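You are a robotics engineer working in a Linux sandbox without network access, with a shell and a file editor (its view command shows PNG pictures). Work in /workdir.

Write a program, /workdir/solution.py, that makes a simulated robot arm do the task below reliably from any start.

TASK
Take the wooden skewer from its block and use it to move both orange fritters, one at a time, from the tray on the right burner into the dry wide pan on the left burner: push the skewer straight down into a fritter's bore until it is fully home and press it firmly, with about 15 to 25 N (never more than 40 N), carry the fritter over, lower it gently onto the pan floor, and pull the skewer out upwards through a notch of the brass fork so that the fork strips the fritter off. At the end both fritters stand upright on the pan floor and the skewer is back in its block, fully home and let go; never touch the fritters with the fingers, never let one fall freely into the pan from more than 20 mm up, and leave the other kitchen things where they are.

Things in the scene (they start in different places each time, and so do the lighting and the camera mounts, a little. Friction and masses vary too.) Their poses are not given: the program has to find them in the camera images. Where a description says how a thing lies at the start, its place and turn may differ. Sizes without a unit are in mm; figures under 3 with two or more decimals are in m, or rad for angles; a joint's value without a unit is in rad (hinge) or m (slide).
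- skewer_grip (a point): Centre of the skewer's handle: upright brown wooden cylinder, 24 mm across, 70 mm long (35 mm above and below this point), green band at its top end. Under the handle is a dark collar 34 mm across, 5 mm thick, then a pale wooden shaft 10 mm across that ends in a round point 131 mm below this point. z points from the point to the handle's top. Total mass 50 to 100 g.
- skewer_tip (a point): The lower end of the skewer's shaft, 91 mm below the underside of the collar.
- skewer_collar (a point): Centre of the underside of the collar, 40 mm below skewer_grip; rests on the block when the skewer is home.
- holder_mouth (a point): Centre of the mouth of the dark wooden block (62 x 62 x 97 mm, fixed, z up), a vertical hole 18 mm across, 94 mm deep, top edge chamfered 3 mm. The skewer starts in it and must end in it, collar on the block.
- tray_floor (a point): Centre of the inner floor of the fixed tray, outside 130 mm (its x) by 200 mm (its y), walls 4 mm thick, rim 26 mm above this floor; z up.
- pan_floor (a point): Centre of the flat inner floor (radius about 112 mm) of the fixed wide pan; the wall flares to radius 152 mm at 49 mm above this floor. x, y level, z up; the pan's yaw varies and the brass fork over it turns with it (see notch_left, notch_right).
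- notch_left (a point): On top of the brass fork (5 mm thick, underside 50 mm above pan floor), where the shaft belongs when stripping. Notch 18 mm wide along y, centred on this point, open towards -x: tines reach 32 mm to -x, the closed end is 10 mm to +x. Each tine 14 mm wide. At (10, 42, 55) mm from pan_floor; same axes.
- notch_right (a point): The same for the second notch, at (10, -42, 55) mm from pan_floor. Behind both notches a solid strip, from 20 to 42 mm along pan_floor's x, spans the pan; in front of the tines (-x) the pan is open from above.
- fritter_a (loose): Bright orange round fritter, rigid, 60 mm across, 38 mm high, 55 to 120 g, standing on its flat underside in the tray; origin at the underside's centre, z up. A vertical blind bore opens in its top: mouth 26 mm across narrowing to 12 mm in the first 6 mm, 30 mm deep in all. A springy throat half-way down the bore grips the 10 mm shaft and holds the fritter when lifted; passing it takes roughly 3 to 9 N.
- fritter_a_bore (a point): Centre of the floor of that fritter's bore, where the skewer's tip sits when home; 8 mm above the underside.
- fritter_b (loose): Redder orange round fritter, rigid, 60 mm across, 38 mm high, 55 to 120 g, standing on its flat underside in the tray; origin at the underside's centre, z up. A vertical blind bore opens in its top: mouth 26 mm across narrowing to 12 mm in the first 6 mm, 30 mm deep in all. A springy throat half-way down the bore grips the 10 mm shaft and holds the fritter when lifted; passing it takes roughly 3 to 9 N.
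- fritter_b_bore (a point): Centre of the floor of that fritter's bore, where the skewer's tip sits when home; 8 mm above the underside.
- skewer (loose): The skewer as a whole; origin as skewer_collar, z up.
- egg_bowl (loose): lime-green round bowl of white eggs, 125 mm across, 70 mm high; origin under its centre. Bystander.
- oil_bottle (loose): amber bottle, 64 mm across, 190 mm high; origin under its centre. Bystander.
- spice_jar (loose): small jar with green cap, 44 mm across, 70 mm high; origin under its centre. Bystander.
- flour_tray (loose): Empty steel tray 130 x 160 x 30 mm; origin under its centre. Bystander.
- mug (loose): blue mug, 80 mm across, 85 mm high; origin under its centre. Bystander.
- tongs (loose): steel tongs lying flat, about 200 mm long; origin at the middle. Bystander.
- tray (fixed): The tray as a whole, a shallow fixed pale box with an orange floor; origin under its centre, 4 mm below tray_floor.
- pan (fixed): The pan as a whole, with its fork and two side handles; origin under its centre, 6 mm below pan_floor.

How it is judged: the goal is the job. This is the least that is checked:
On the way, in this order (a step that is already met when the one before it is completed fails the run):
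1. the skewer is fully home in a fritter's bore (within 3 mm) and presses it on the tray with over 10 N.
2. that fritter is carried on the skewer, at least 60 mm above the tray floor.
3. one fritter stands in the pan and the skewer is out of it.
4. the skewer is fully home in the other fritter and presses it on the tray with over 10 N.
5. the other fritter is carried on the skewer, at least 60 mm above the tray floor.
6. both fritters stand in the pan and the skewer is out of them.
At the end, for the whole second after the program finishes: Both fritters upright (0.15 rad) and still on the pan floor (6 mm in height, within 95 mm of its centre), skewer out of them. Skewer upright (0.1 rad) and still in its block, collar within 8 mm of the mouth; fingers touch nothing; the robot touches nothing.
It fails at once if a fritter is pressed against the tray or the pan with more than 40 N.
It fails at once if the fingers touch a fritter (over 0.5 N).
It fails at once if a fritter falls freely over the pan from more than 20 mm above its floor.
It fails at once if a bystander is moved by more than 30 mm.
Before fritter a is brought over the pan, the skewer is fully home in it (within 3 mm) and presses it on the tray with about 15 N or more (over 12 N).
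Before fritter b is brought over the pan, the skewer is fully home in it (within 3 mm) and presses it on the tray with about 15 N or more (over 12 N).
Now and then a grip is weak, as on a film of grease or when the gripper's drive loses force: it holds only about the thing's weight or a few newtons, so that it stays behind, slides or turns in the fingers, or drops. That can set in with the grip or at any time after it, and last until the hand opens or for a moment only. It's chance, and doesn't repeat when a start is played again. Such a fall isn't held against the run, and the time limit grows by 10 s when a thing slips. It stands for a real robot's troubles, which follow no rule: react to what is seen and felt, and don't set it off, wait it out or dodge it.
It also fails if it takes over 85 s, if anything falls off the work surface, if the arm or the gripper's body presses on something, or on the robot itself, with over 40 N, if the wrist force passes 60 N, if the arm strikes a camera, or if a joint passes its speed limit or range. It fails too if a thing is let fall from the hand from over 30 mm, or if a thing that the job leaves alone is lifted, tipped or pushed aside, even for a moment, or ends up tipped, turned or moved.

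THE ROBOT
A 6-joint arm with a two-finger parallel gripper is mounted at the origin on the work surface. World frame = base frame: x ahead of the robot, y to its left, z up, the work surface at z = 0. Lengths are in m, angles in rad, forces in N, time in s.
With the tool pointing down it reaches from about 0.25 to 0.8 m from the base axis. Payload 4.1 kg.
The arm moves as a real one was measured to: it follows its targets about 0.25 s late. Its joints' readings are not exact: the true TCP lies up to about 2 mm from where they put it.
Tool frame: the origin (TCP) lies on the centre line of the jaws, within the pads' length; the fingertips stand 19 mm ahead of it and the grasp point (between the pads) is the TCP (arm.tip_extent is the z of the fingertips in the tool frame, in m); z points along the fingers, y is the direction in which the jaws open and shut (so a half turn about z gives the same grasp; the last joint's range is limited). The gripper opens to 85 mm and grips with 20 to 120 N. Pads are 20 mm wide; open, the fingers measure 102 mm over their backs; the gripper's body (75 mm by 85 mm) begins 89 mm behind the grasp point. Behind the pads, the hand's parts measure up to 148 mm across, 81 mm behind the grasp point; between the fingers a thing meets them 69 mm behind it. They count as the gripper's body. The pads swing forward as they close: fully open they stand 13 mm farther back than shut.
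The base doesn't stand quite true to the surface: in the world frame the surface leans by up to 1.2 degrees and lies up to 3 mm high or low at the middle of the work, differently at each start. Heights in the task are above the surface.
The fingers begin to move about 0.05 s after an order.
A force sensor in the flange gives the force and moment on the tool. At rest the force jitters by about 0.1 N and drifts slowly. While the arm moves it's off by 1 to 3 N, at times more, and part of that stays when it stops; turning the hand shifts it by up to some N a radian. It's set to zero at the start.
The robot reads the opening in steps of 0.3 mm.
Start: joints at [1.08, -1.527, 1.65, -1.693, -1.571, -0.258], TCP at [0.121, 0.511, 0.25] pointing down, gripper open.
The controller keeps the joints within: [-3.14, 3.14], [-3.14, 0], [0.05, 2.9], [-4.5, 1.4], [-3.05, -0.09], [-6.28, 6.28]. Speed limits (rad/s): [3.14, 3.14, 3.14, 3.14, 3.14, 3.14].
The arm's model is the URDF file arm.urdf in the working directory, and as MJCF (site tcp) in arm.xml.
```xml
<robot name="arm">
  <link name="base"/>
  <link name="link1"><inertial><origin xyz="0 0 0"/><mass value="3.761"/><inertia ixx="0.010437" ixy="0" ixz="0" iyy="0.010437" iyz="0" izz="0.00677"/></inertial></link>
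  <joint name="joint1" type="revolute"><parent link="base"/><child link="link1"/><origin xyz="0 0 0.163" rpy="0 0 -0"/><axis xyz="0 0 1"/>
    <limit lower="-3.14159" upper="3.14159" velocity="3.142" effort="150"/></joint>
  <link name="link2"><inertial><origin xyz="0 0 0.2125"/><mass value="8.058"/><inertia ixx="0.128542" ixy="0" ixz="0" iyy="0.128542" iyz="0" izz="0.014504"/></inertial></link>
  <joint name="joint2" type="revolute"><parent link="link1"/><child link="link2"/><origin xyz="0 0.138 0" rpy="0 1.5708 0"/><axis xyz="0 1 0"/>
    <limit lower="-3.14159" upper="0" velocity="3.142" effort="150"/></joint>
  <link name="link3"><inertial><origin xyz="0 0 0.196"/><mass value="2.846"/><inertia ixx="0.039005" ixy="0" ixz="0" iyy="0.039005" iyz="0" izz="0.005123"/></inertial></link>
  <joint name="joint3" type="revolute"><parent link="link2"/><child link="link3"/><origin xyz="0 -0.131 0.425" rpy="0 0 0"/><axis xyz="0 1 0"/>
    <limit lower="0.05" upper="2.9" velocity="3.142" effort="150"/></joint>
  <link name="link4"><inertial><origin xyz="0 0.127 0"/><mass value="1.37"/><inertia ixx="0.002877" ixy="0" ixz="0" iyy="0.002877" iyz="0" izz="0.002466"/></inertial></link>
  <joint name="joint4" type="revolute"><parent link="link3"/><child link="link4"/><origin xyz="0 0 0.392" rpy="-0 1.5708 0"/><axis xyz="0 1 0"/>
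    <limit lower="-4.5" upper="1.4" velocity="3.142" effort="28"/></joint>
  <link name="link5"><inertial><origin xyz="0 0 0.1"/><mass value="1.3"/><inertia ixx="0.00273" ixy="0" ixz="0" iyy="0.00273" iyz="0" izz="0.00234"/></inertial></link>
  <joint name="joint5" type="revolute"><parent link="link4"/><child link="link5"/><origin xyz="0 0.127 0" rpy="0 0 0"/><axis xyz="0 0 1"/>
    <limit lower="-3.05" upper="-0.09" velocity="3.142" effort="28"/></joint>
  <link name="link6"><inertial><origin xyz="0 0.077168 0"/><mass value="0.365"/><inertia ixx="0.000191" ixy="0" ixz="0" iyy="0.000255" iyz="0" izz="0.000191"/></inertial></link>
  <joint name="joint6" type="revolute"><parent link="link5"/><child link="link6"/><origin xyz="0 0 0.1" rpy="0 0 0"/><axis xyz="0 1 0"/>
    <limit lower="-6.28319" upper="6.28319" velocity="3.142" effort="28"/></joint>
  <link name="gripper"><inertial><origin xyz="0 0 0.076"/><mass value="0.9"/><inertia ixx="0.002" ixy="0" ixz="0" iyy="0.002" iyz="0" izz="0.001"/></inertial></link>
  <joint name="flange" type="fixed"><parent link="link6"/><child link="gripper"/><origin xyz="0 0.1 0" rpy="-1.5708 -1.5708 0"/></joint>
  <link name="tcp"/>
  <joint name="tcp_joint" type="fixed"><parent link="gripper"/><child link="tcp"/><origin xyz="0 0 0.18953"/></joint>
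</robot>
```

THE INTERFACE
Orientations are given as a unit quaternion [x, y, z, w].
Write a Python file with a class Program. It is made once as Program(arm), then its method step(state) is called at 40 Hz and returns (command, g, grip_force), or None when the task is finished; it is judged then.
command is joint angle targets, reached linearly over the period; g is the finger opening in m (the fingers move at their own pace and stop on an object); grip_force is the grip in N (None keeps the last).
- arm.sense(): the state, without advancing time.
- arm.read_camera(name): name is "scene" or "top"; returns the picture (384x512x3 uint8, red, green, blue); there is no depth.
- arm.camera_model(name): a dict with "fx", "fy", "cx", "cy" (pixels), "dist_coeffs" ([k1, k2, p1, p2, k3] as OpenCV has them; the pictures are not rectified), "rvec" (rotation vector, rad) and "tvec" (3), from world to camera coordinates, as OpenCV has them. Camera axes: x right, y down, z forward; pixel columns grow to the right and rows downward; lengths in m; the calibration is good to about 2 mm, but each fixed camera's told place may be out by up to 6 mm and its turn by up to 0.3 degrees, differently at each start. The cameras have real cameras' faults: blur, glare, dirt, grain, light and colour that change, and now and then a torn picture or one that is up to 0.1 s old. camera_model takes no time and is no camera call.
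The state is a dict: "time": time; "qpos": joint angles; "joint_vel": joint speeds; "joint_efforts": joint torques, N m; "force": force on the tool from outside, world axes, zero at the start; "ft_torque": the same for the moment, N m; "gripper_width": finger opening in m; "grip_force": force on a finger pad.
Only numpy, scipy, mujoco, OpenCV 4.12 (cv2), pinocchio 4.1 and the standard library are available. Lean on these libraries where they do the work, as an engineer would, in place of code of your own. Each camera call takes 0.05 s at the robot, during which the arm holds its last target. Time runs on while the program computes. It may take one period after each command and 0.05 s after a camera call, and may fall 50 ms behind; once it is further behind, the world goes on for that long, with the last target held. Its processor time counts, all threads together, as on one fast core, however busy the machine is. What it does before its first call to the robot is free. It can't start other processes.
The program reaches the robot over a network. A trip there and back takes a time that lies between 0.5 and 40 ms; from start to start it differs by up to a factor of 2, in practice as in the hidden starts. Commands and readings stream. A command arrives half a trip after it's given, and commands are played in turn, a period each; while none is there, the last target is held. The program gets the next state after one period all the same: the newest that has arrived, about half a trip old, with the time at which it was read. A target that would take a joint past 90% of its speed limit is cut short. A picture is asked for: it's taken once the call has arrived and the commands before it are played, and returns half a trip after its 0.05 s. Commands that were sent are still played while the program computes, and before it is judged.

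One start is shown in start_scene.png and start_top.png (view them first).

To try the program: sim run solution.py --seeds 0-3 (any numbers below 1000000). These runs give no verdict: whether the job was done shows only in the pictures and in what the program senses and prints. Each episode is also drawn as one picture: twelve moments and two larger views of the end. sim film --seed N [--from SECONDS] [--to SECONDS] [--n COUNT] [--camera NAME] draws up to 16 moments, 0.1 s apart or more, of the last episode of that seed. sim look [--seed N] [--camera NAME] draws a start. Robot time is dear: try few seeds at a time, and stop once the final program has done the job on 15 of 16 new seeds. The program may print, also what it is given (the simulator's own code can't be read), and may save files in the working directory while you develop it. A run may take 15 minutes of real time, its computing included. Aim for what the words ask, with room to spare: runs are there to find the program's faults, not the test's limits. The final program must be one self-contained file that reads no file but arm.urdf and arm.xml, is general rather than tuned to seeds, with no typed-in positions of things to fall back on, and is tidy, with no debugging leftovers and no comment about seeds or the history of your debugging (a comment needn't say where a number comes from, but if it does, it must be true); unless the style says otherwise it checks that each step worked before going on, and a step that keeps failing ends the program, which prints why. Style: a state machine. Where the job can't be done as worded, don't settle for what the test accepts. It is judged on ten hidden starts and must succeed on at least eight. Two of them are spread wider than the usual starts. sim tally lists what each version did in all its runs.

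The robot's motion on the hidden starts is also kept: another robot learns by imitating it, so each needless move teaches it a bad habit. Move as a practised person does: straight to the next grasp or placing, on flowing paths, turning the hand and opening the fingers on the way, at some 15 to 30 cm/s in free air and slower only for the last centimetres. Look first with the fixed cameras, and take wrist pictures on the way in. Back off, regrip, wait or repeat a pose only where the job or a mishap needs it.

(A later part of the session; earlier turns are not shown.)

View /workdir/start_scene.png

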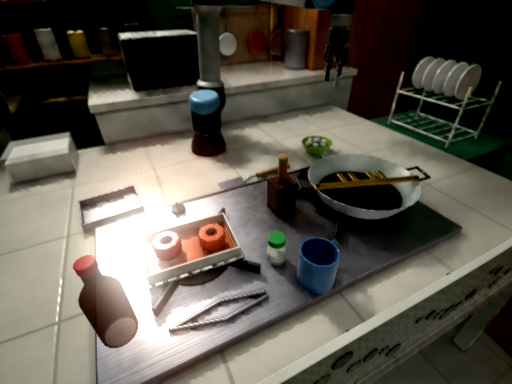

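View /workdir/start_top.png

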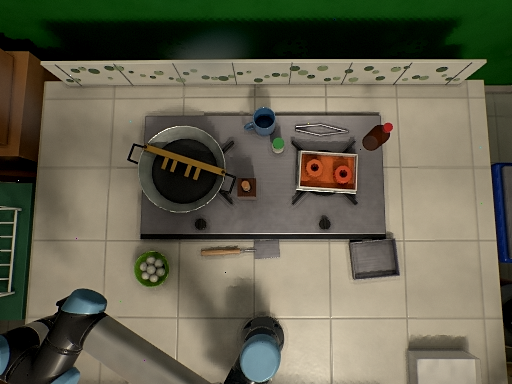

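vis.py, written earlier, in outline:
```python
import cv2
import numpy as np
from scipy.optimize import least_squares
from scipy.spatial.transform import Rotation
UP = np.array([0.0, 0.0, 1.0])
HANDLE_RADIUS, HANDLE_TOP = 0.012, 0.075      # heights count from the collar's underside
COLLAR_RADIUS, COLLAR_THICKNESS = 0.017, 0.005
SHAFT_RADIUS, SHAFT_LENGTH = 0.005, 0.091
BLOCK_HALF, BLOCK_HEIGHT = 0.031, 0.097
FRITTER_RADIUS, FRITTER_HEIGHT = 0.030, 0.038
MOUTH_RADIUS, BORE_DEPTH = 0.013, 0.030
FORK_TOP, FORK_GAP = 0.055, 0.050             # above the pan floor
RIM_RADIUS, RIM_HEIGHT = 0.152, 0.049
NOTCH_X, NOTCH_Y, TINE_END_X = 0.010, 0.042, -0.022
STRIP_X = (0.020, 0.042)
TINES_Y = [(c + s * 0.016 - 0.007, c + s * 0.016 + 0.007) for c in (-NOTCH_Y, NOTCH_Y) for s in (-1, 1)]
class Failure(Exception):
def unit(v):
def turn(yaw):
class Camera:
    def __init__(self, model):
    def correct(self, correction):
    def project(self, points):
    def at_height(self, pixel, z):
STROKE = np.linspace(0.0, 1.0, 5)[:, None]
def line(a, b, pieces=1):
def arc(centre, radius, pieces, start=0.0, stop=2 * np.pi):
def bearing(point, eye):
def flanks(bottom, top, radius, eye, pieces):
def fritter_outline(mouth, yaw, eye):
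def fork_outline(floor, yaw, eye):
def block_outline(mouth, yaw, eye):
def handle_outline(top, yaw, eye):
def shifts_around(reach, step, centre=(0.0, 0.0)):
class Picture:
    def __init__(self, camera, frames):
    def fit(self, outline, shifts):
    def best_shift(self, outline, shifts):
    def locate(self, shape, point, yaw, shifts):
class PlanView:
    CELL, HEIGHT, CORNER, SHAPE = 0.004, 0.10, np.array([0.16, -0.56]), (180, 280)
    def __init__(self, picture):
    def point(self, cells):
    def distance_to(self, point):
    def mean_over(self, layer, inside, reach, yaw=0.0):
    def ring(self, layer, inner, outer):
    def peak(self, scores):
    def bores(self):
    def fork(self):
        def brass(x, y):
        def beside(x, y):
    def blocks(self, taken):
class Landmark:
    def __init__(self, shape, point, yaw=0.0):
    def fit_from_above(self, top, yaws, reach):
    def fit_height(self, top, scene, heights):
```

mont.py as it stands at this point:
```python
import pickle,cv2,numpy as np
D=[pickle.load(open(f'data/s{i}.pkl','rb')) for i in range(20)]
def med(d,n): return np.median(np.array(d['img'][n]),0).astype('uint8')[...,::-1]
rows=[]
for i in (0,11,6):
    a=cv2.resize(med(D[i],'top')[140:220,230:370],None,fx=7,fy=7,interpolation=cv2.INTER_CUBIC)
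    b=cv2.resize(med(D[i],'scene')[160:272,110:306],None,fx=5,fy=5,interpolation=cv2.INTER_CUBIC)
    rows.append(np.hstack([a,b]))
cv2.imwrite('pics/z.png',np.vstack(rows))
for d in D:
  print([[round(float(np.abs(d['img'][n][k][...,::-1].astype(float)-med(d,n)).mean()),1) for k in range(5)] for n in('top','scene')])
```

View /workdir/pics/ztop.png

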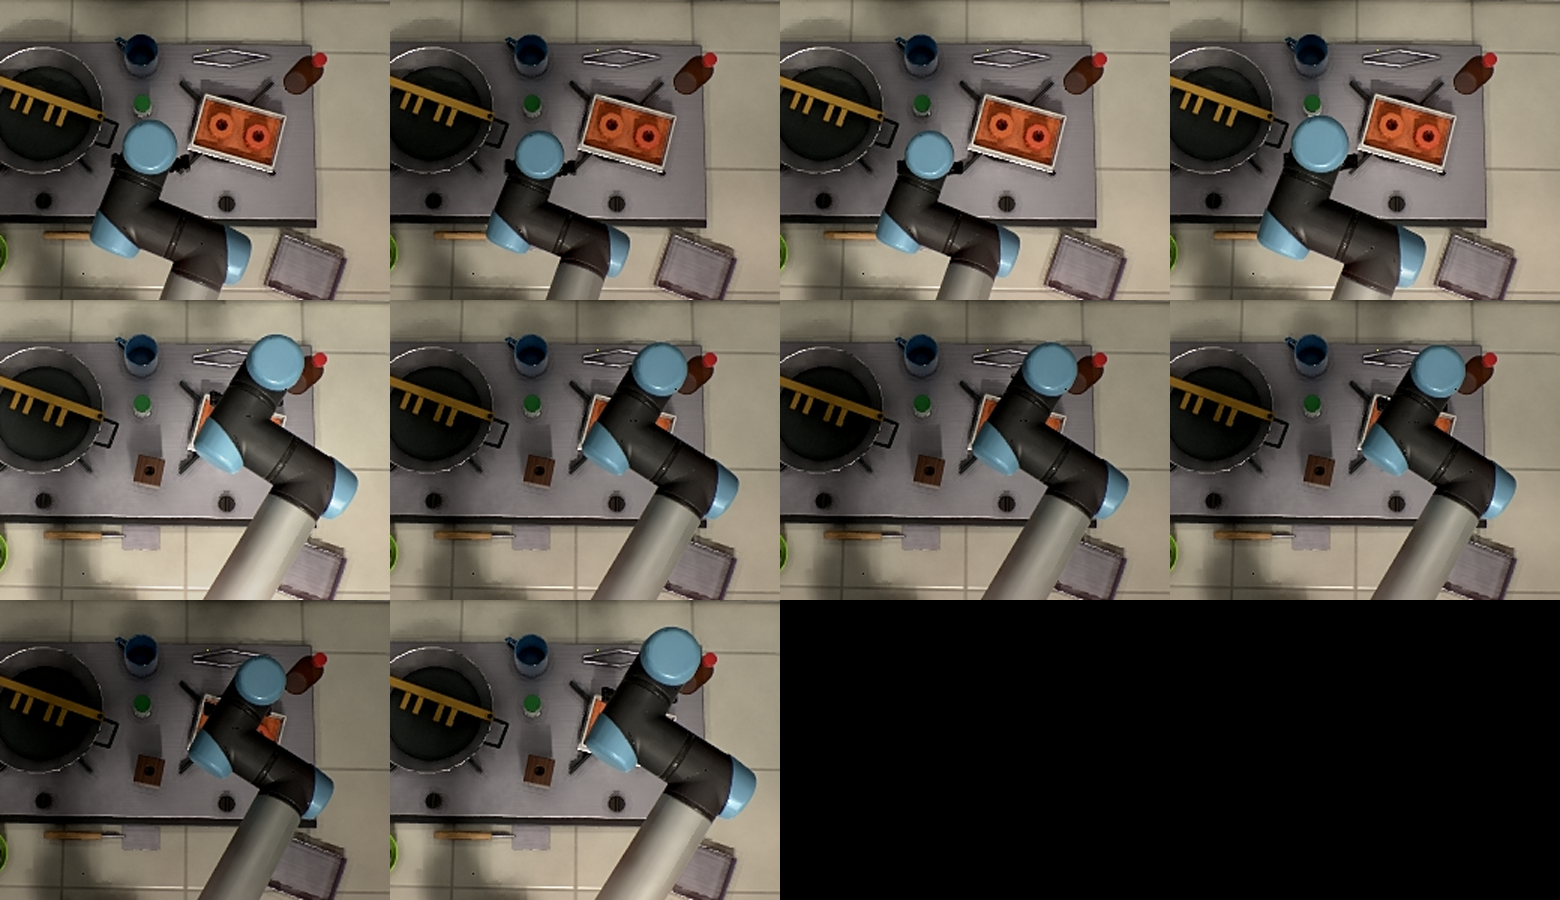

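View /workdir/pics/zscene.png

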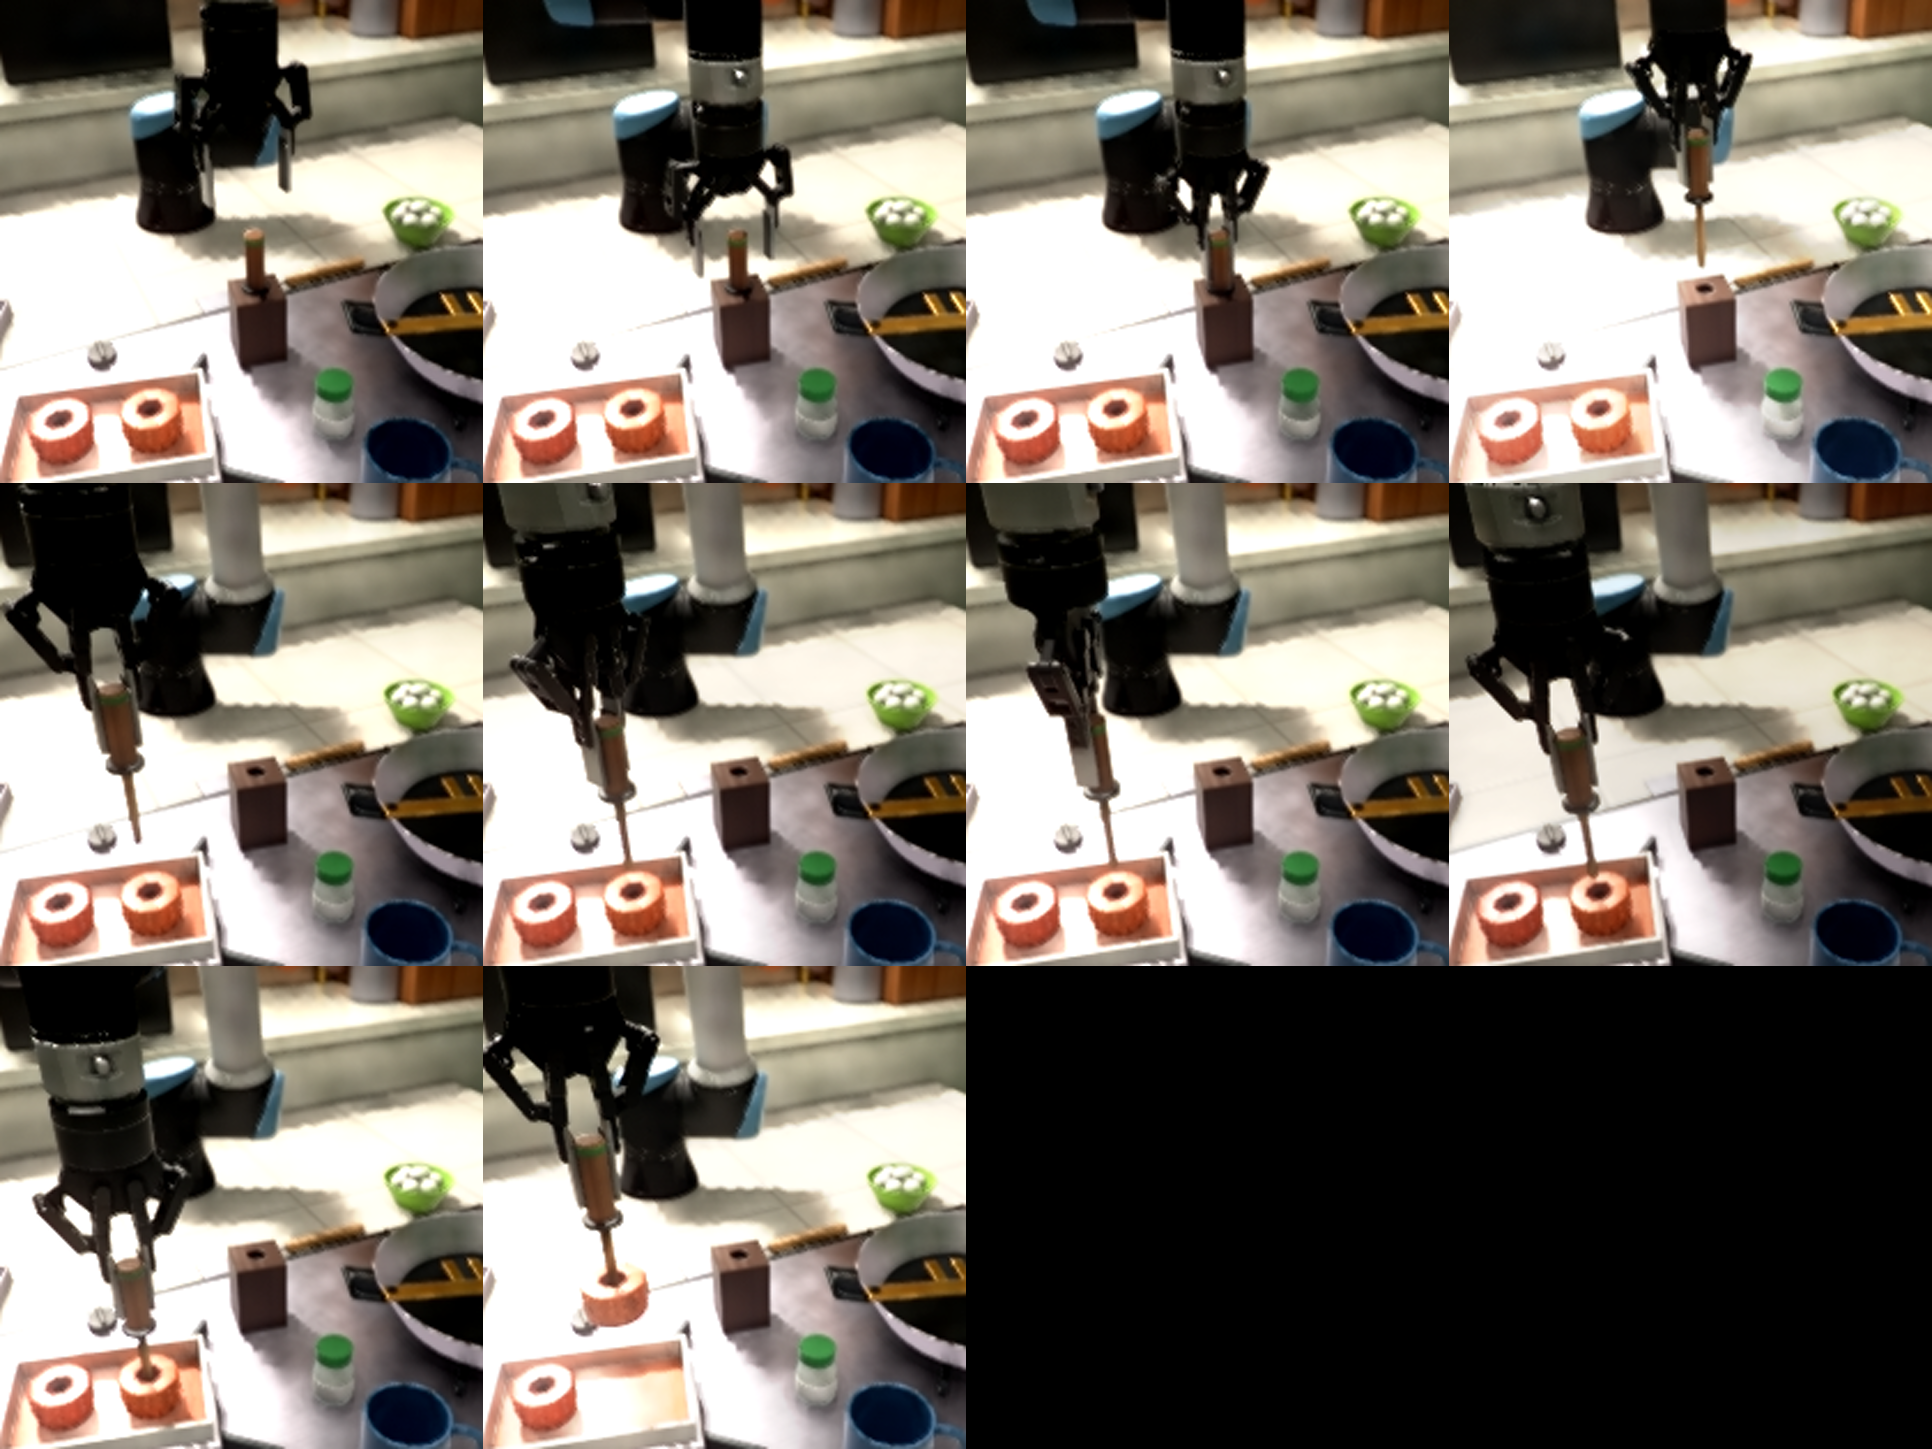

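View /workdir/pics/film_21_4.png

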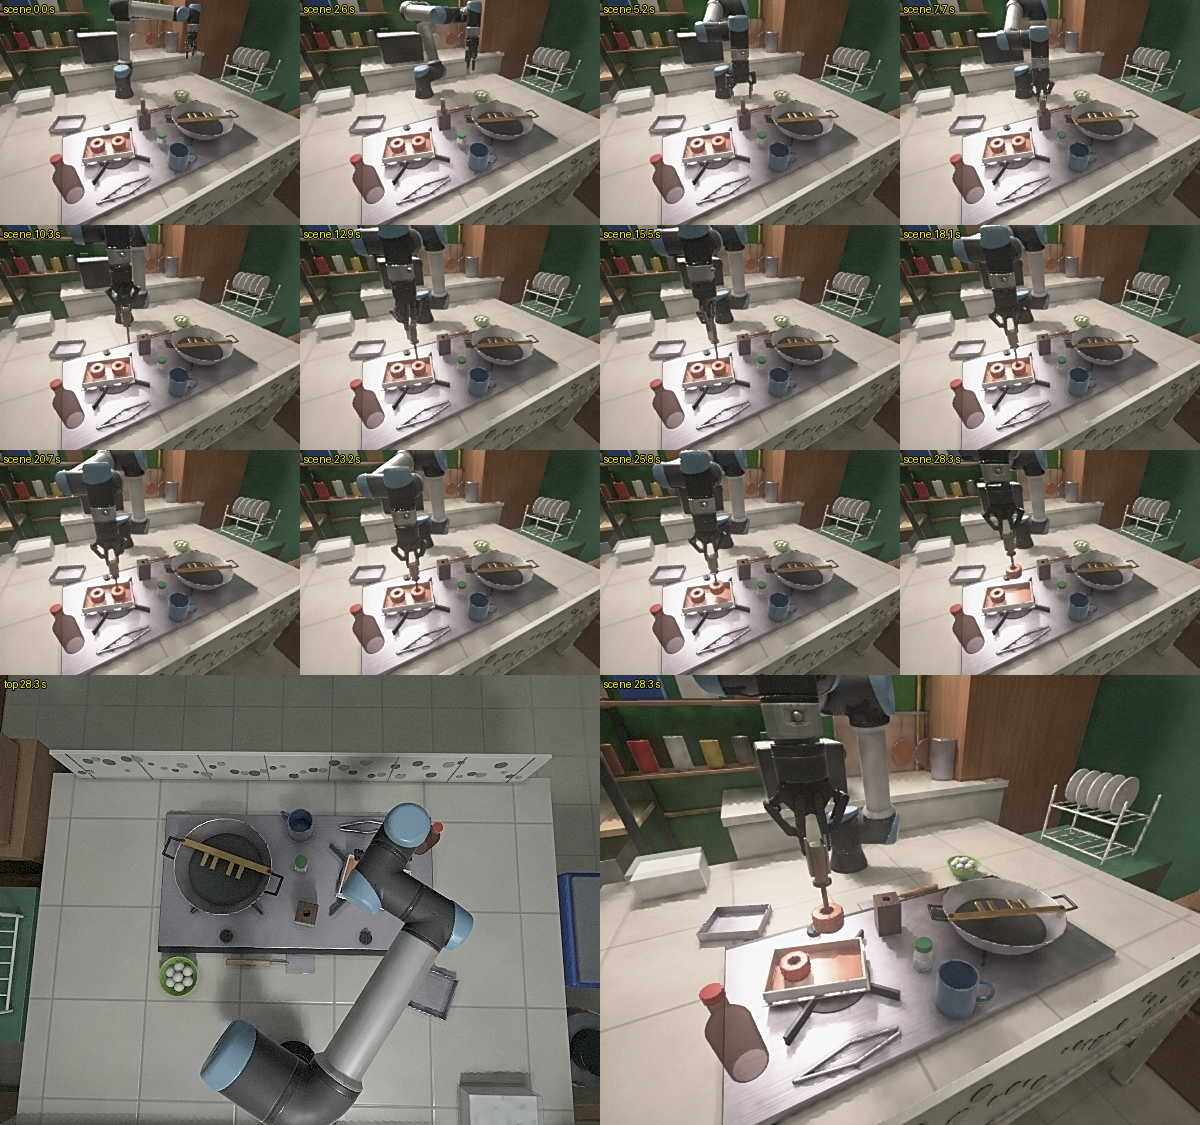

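```bash
cd /workdir; cat > idf.py <<'E'
import pickle,numpy as np
from scipy.optimize import least_squares
from scipy.signal import lsim
from vis import *
exec(open('kin.py').read())
d=pickle.load(open('data/probe4.pkl','rb'))
L=[l for l in d['log'] if l['tag']=='down']
t=np.array([l['time'] for l in L]);t-=t[0];c=np.array([l['cmd'][2] for l in L]);y=np.array([l['tcp'][2] for l in L]);c-=y[0];y-=y[0]
T=np.arange(0,t[-1],.002)
def f(p):
    u=np.interp(T-p[0],t,c,left=0);return (np.interp(t,T,lsim(([1],[p[1],p[2],1]),u,T)[1])-y)*1e3
r=least_squares(f,[.05,.006,.18],x_scale=[.01,.001,.01]);print(r.x,np.abs(r.fun).max(),np.roots([r.x[1],r.x[2],1]))
K=Kinematics();cam=Camera(d['cam']['top'])
for p in d['pics']:
    P=Picture(cam,p['img']['top']);tcp,R=K.forward(p['q'])
    best=max(((P.best_shift(arc(tcp+.33*UP,r,16),shifts_around(8,1.)),r) for r in np.arange(.034,.044,.0005)),key=lambda x:x[0][1])
    print(p['tag'],best)
E
python idf.py
```

```text
[0.0783375  0.0073989  0.18508815] 0.052387785169430434 [-17.1219258   -7.89368766]
over ((array([-0.85,  2.85]), np.float64(2.488695466925258)), np.float64(0.038000000000000006))
down ((array([-0.7,  4. ]), np.float64(2.508407461498976)), np.float64(0.035500000000000004))
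close ((array([-0.7 ,  4.15]), np.float64(2.4713984548862724)), np.float64(0.035500000000000004))
lift ((array([-0.85,  3.  ]), np.float64(2.5616177674157976)), np.float64(0.038000000000000006))
hover ((array([-1.45,  2.85]), np.float64(2.5414998491768954)), np.float64(0.03900000000000001))
hover2 ((array([-1.3,  2.7]), np.float64(2.451613143675106)), np.float64(0.03900000000000001))
hover3 ((array([-1.3,  2.7]), np.float64(2.496925276973206)), np.float64(0.03900000000000001))
hover4 ((array([-1.3,  2.7]), np.float64(2.3800099855171233)), np.float64(0.03900000000000001))
hold ((array([-1.  ,  4.55]), np.float64(2.487563632608996)), np.float64(0.036500000000000005))
lift2 ((array([-1.6,  3. ]), np.float64(2.639520048655113)), np.float64(0.03900000000000001))
```

```bash
cd /workdir; cat > z.py <<'E'
import pickle
from vis import *
exec(open('kin.py').read())
d=pickle.load(open('data/probe4.pkl','rb'))
K=Kinematics();cam=Camera(d['cam']['top']);ims=[]
for i in (0,1,4,8):
    p=d['pics'][i];tcp,R=K.forward(p['q']);u,v=cam.project(tcp+.33*UP).round().astype(int)
    im=np.mean(p['img']['top'],0)[v-30:v+30,u-30:u+30]
    b=np.clip((im[...,2]-im[...,0])*3,0,255)
    ims.append(cv2.resize(np.vstack([im[...,::-1],np.dstack([b]*3)]).astype('uint8'),None,fx=8,fy=8,interpolation=cv2.INTER_CUBIC))
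s=np.hstack([np.mean(d['pics'][i]['img']['scene'],0)[:130,100:340,::-1] for i in(1,8)]).astype('uint8')
cv2.imwrite('pics/z.png',np.vstack([np.hstack(ims),cv2.resize(s,None,fx=4,fy=4,interpolation=cv2.INTER_CUBIC)]))
E
python z.py
```

View /workdir/pics/z.png

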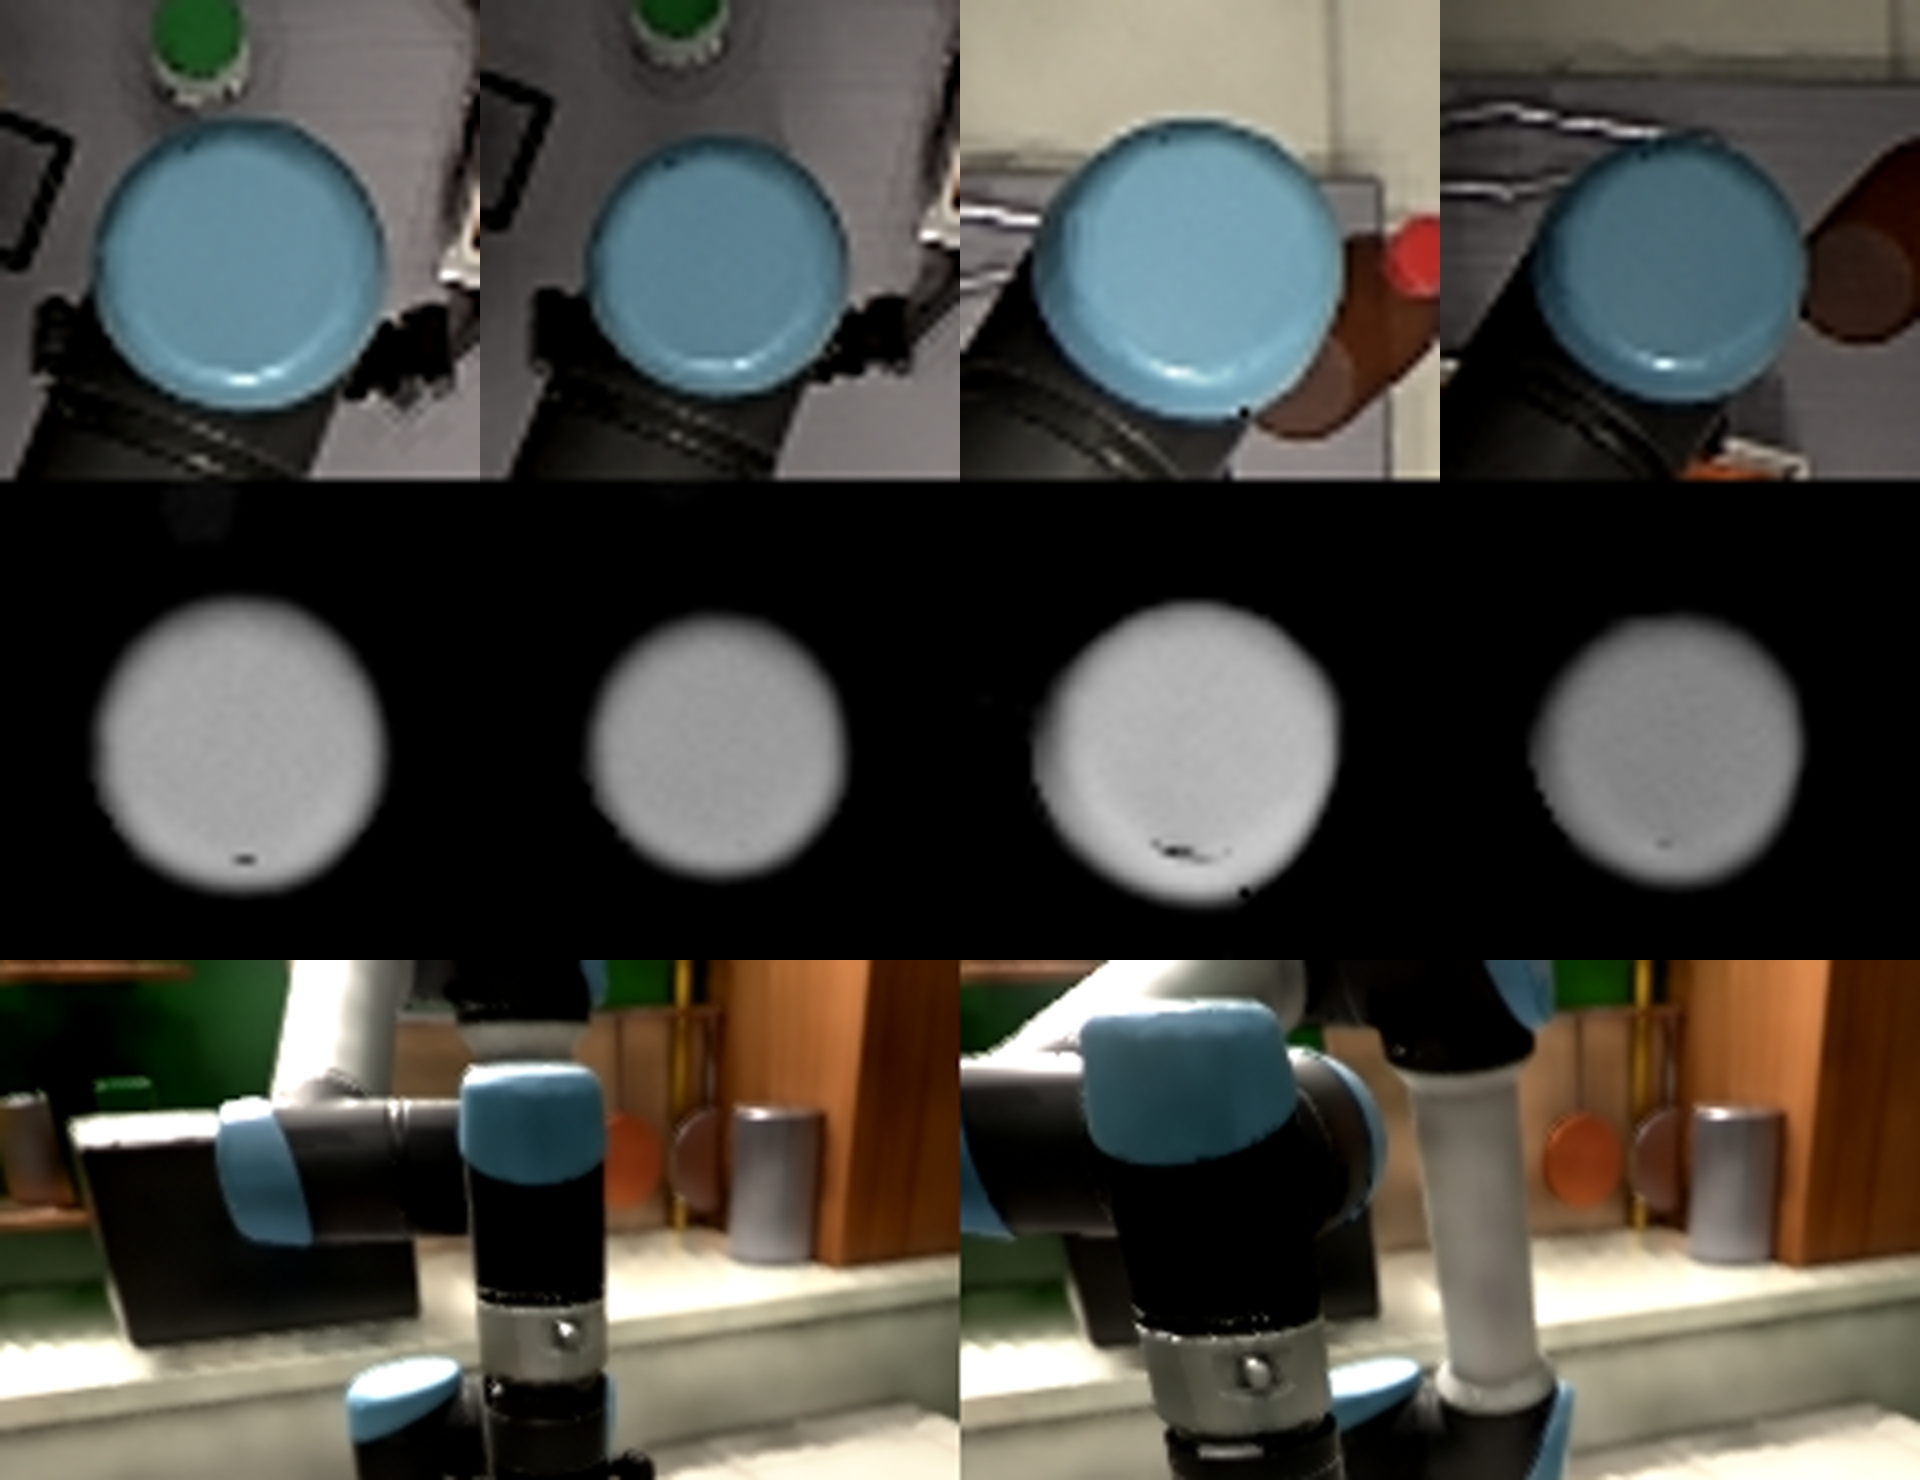

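```bash
cd /workdir; cat > z.py <<'E'
import pickle
from vis import *
exec(open('kin.py').read())
np.set_printoptions(precision=2,suppress=True,linewidth=250)
d=pickle.load(open('data/probe4.pkl','rb'))
K=Kinematics();cam=Camera(d['cam']['top']);sc=Camera(d['cam']['scene'])
for p in d['pics']:
    P=Picture(cam,p['img']['top']);tcp,R=K.forward(p['q'])
    P.slopes=[np.dstack([s[...,2]-s[...,0]]*3) for s in P.slopes]
    best=max(((P.best_shift(arc(tcp+.33*UP,r,16),shifts_around(8,1.)),r) for r in np.arange(.034,.044,.0005)),key=lambda x:x[0][1])
    S=Picture(sc,p['img']['scene']);b=bearing(tcp,sc.centre)
    hs=np.arange(.16,.25,.001);s=np.array([S.fit(arc(tcp+h*UP,.038,6,b-1.1,b+1.1),[0,0])[0] for h in hs])
    pk=[(round(hs[i],3),round(float(s[i]),1)) for i in range(1,len(s)-1) if s[i]>s[i-1] and s[i]>s[i+1] and s[i]>1.5]
    fl=max(((S.best_shift(flanks(tcp+.19*UP,tcp+.26*UP,r,sc.centre,4),np.array([[u,0.] for u in range(-5,6)])),r) for r in np.arange(.034,.044,.0005)),key=lambda x:x[0][1])
    print(p['tag'],best[0][0],'%.4f'%best[1],np.array(pk).ravel()*1,[float(x[0]) for x in pk],fl[0][0],fl[1])
E
python z.py
```

```text
over [-1.   3.3] 0.0380 [0.2  2.3  0.24 1.8  0.24 3.5 ] [0.203, 0.238, 0.243] [0.   0.15] 0.036000000000000004
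down [-0.85  3.  ] 0.0375 [0.18 1.7  0.2  2.4  0.24 3.4 ] [0.183, 0.203, 0.243] [-0.45 -0.6 ] 0.036000000000000004
close [-0.85  3.15] 0.0375 [0.18 1.6  0.2  2.6  0.24 1.6  0.24 3.3 ] [0.183, 0.203, 0.238, 0.243] [-0.55 -0.3 ] 0.036000000000000004
lift [-1.    3.45] 0.0380 [0.18 1.6  0.19 2.1  0.2  1.6  0.2  2.   0.24 1.8  0.24 3.2  0.25 1.6 ] [0.182, 0.193, 0.196, 0.202, 0.238, 0.243, 0.247] [-0.15 -0.6 ] 0.035500000000000004
hover [-1.45  3.55] 0.0390 [0.19 1.6  0.2  2.6  0.24 1.9  0.24 3.3 ] [0.193, 0.202, 0.238, 0.241] [-0.3 -0.6] 0.037500000000000006
hover2 [-1.3   3.45] 0.0390 [0.2  2.4  0.24 1.9  0.24 3.5 ] [0.203, 0.238, 0.242] [-0.15  0.15] 0.037500000000000006
hover3 [-1.3   3.45] 0.0390 [0.2  2.4  0.24 1.9  0.24 3.4 ] [0.203, 0.238, 0.242] [-0.3   0.15] 0.037500000000000006
hover4 [-1.3   3.45] 0.0390 [0.19 1.7  0.2  1.6  0.2  2.7  0.24 1.9  0.24 3.4 ] [0.194, 0.198, 0.203, 0.238, 0.242] [ 0.  -0.6] 0.037500000000000006
hold [-1.3  3.7] 0.0390 [0.18 1.7  0.19 2.1  0.2  1.9  0.2  2.6  0.24 1.5  0.24 3.3 ] [0.183, 0.194, 0.2, 0.203, 0.239, 0.243] [0.45 0.45] 0.035500000000000004
lift2 [-1.55  3.85] 0.0390 [0.18 1.5  0.18 1.6  0.19 3.1  0.2  2.5  0.2  2.2  0.24 1.8  0.24 3.4 ] [0.178, 0.181, 0.193, 0.196, 0.201, 0.238, 0.241] [-0.3  -0.45] 0.037500000000000006
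```

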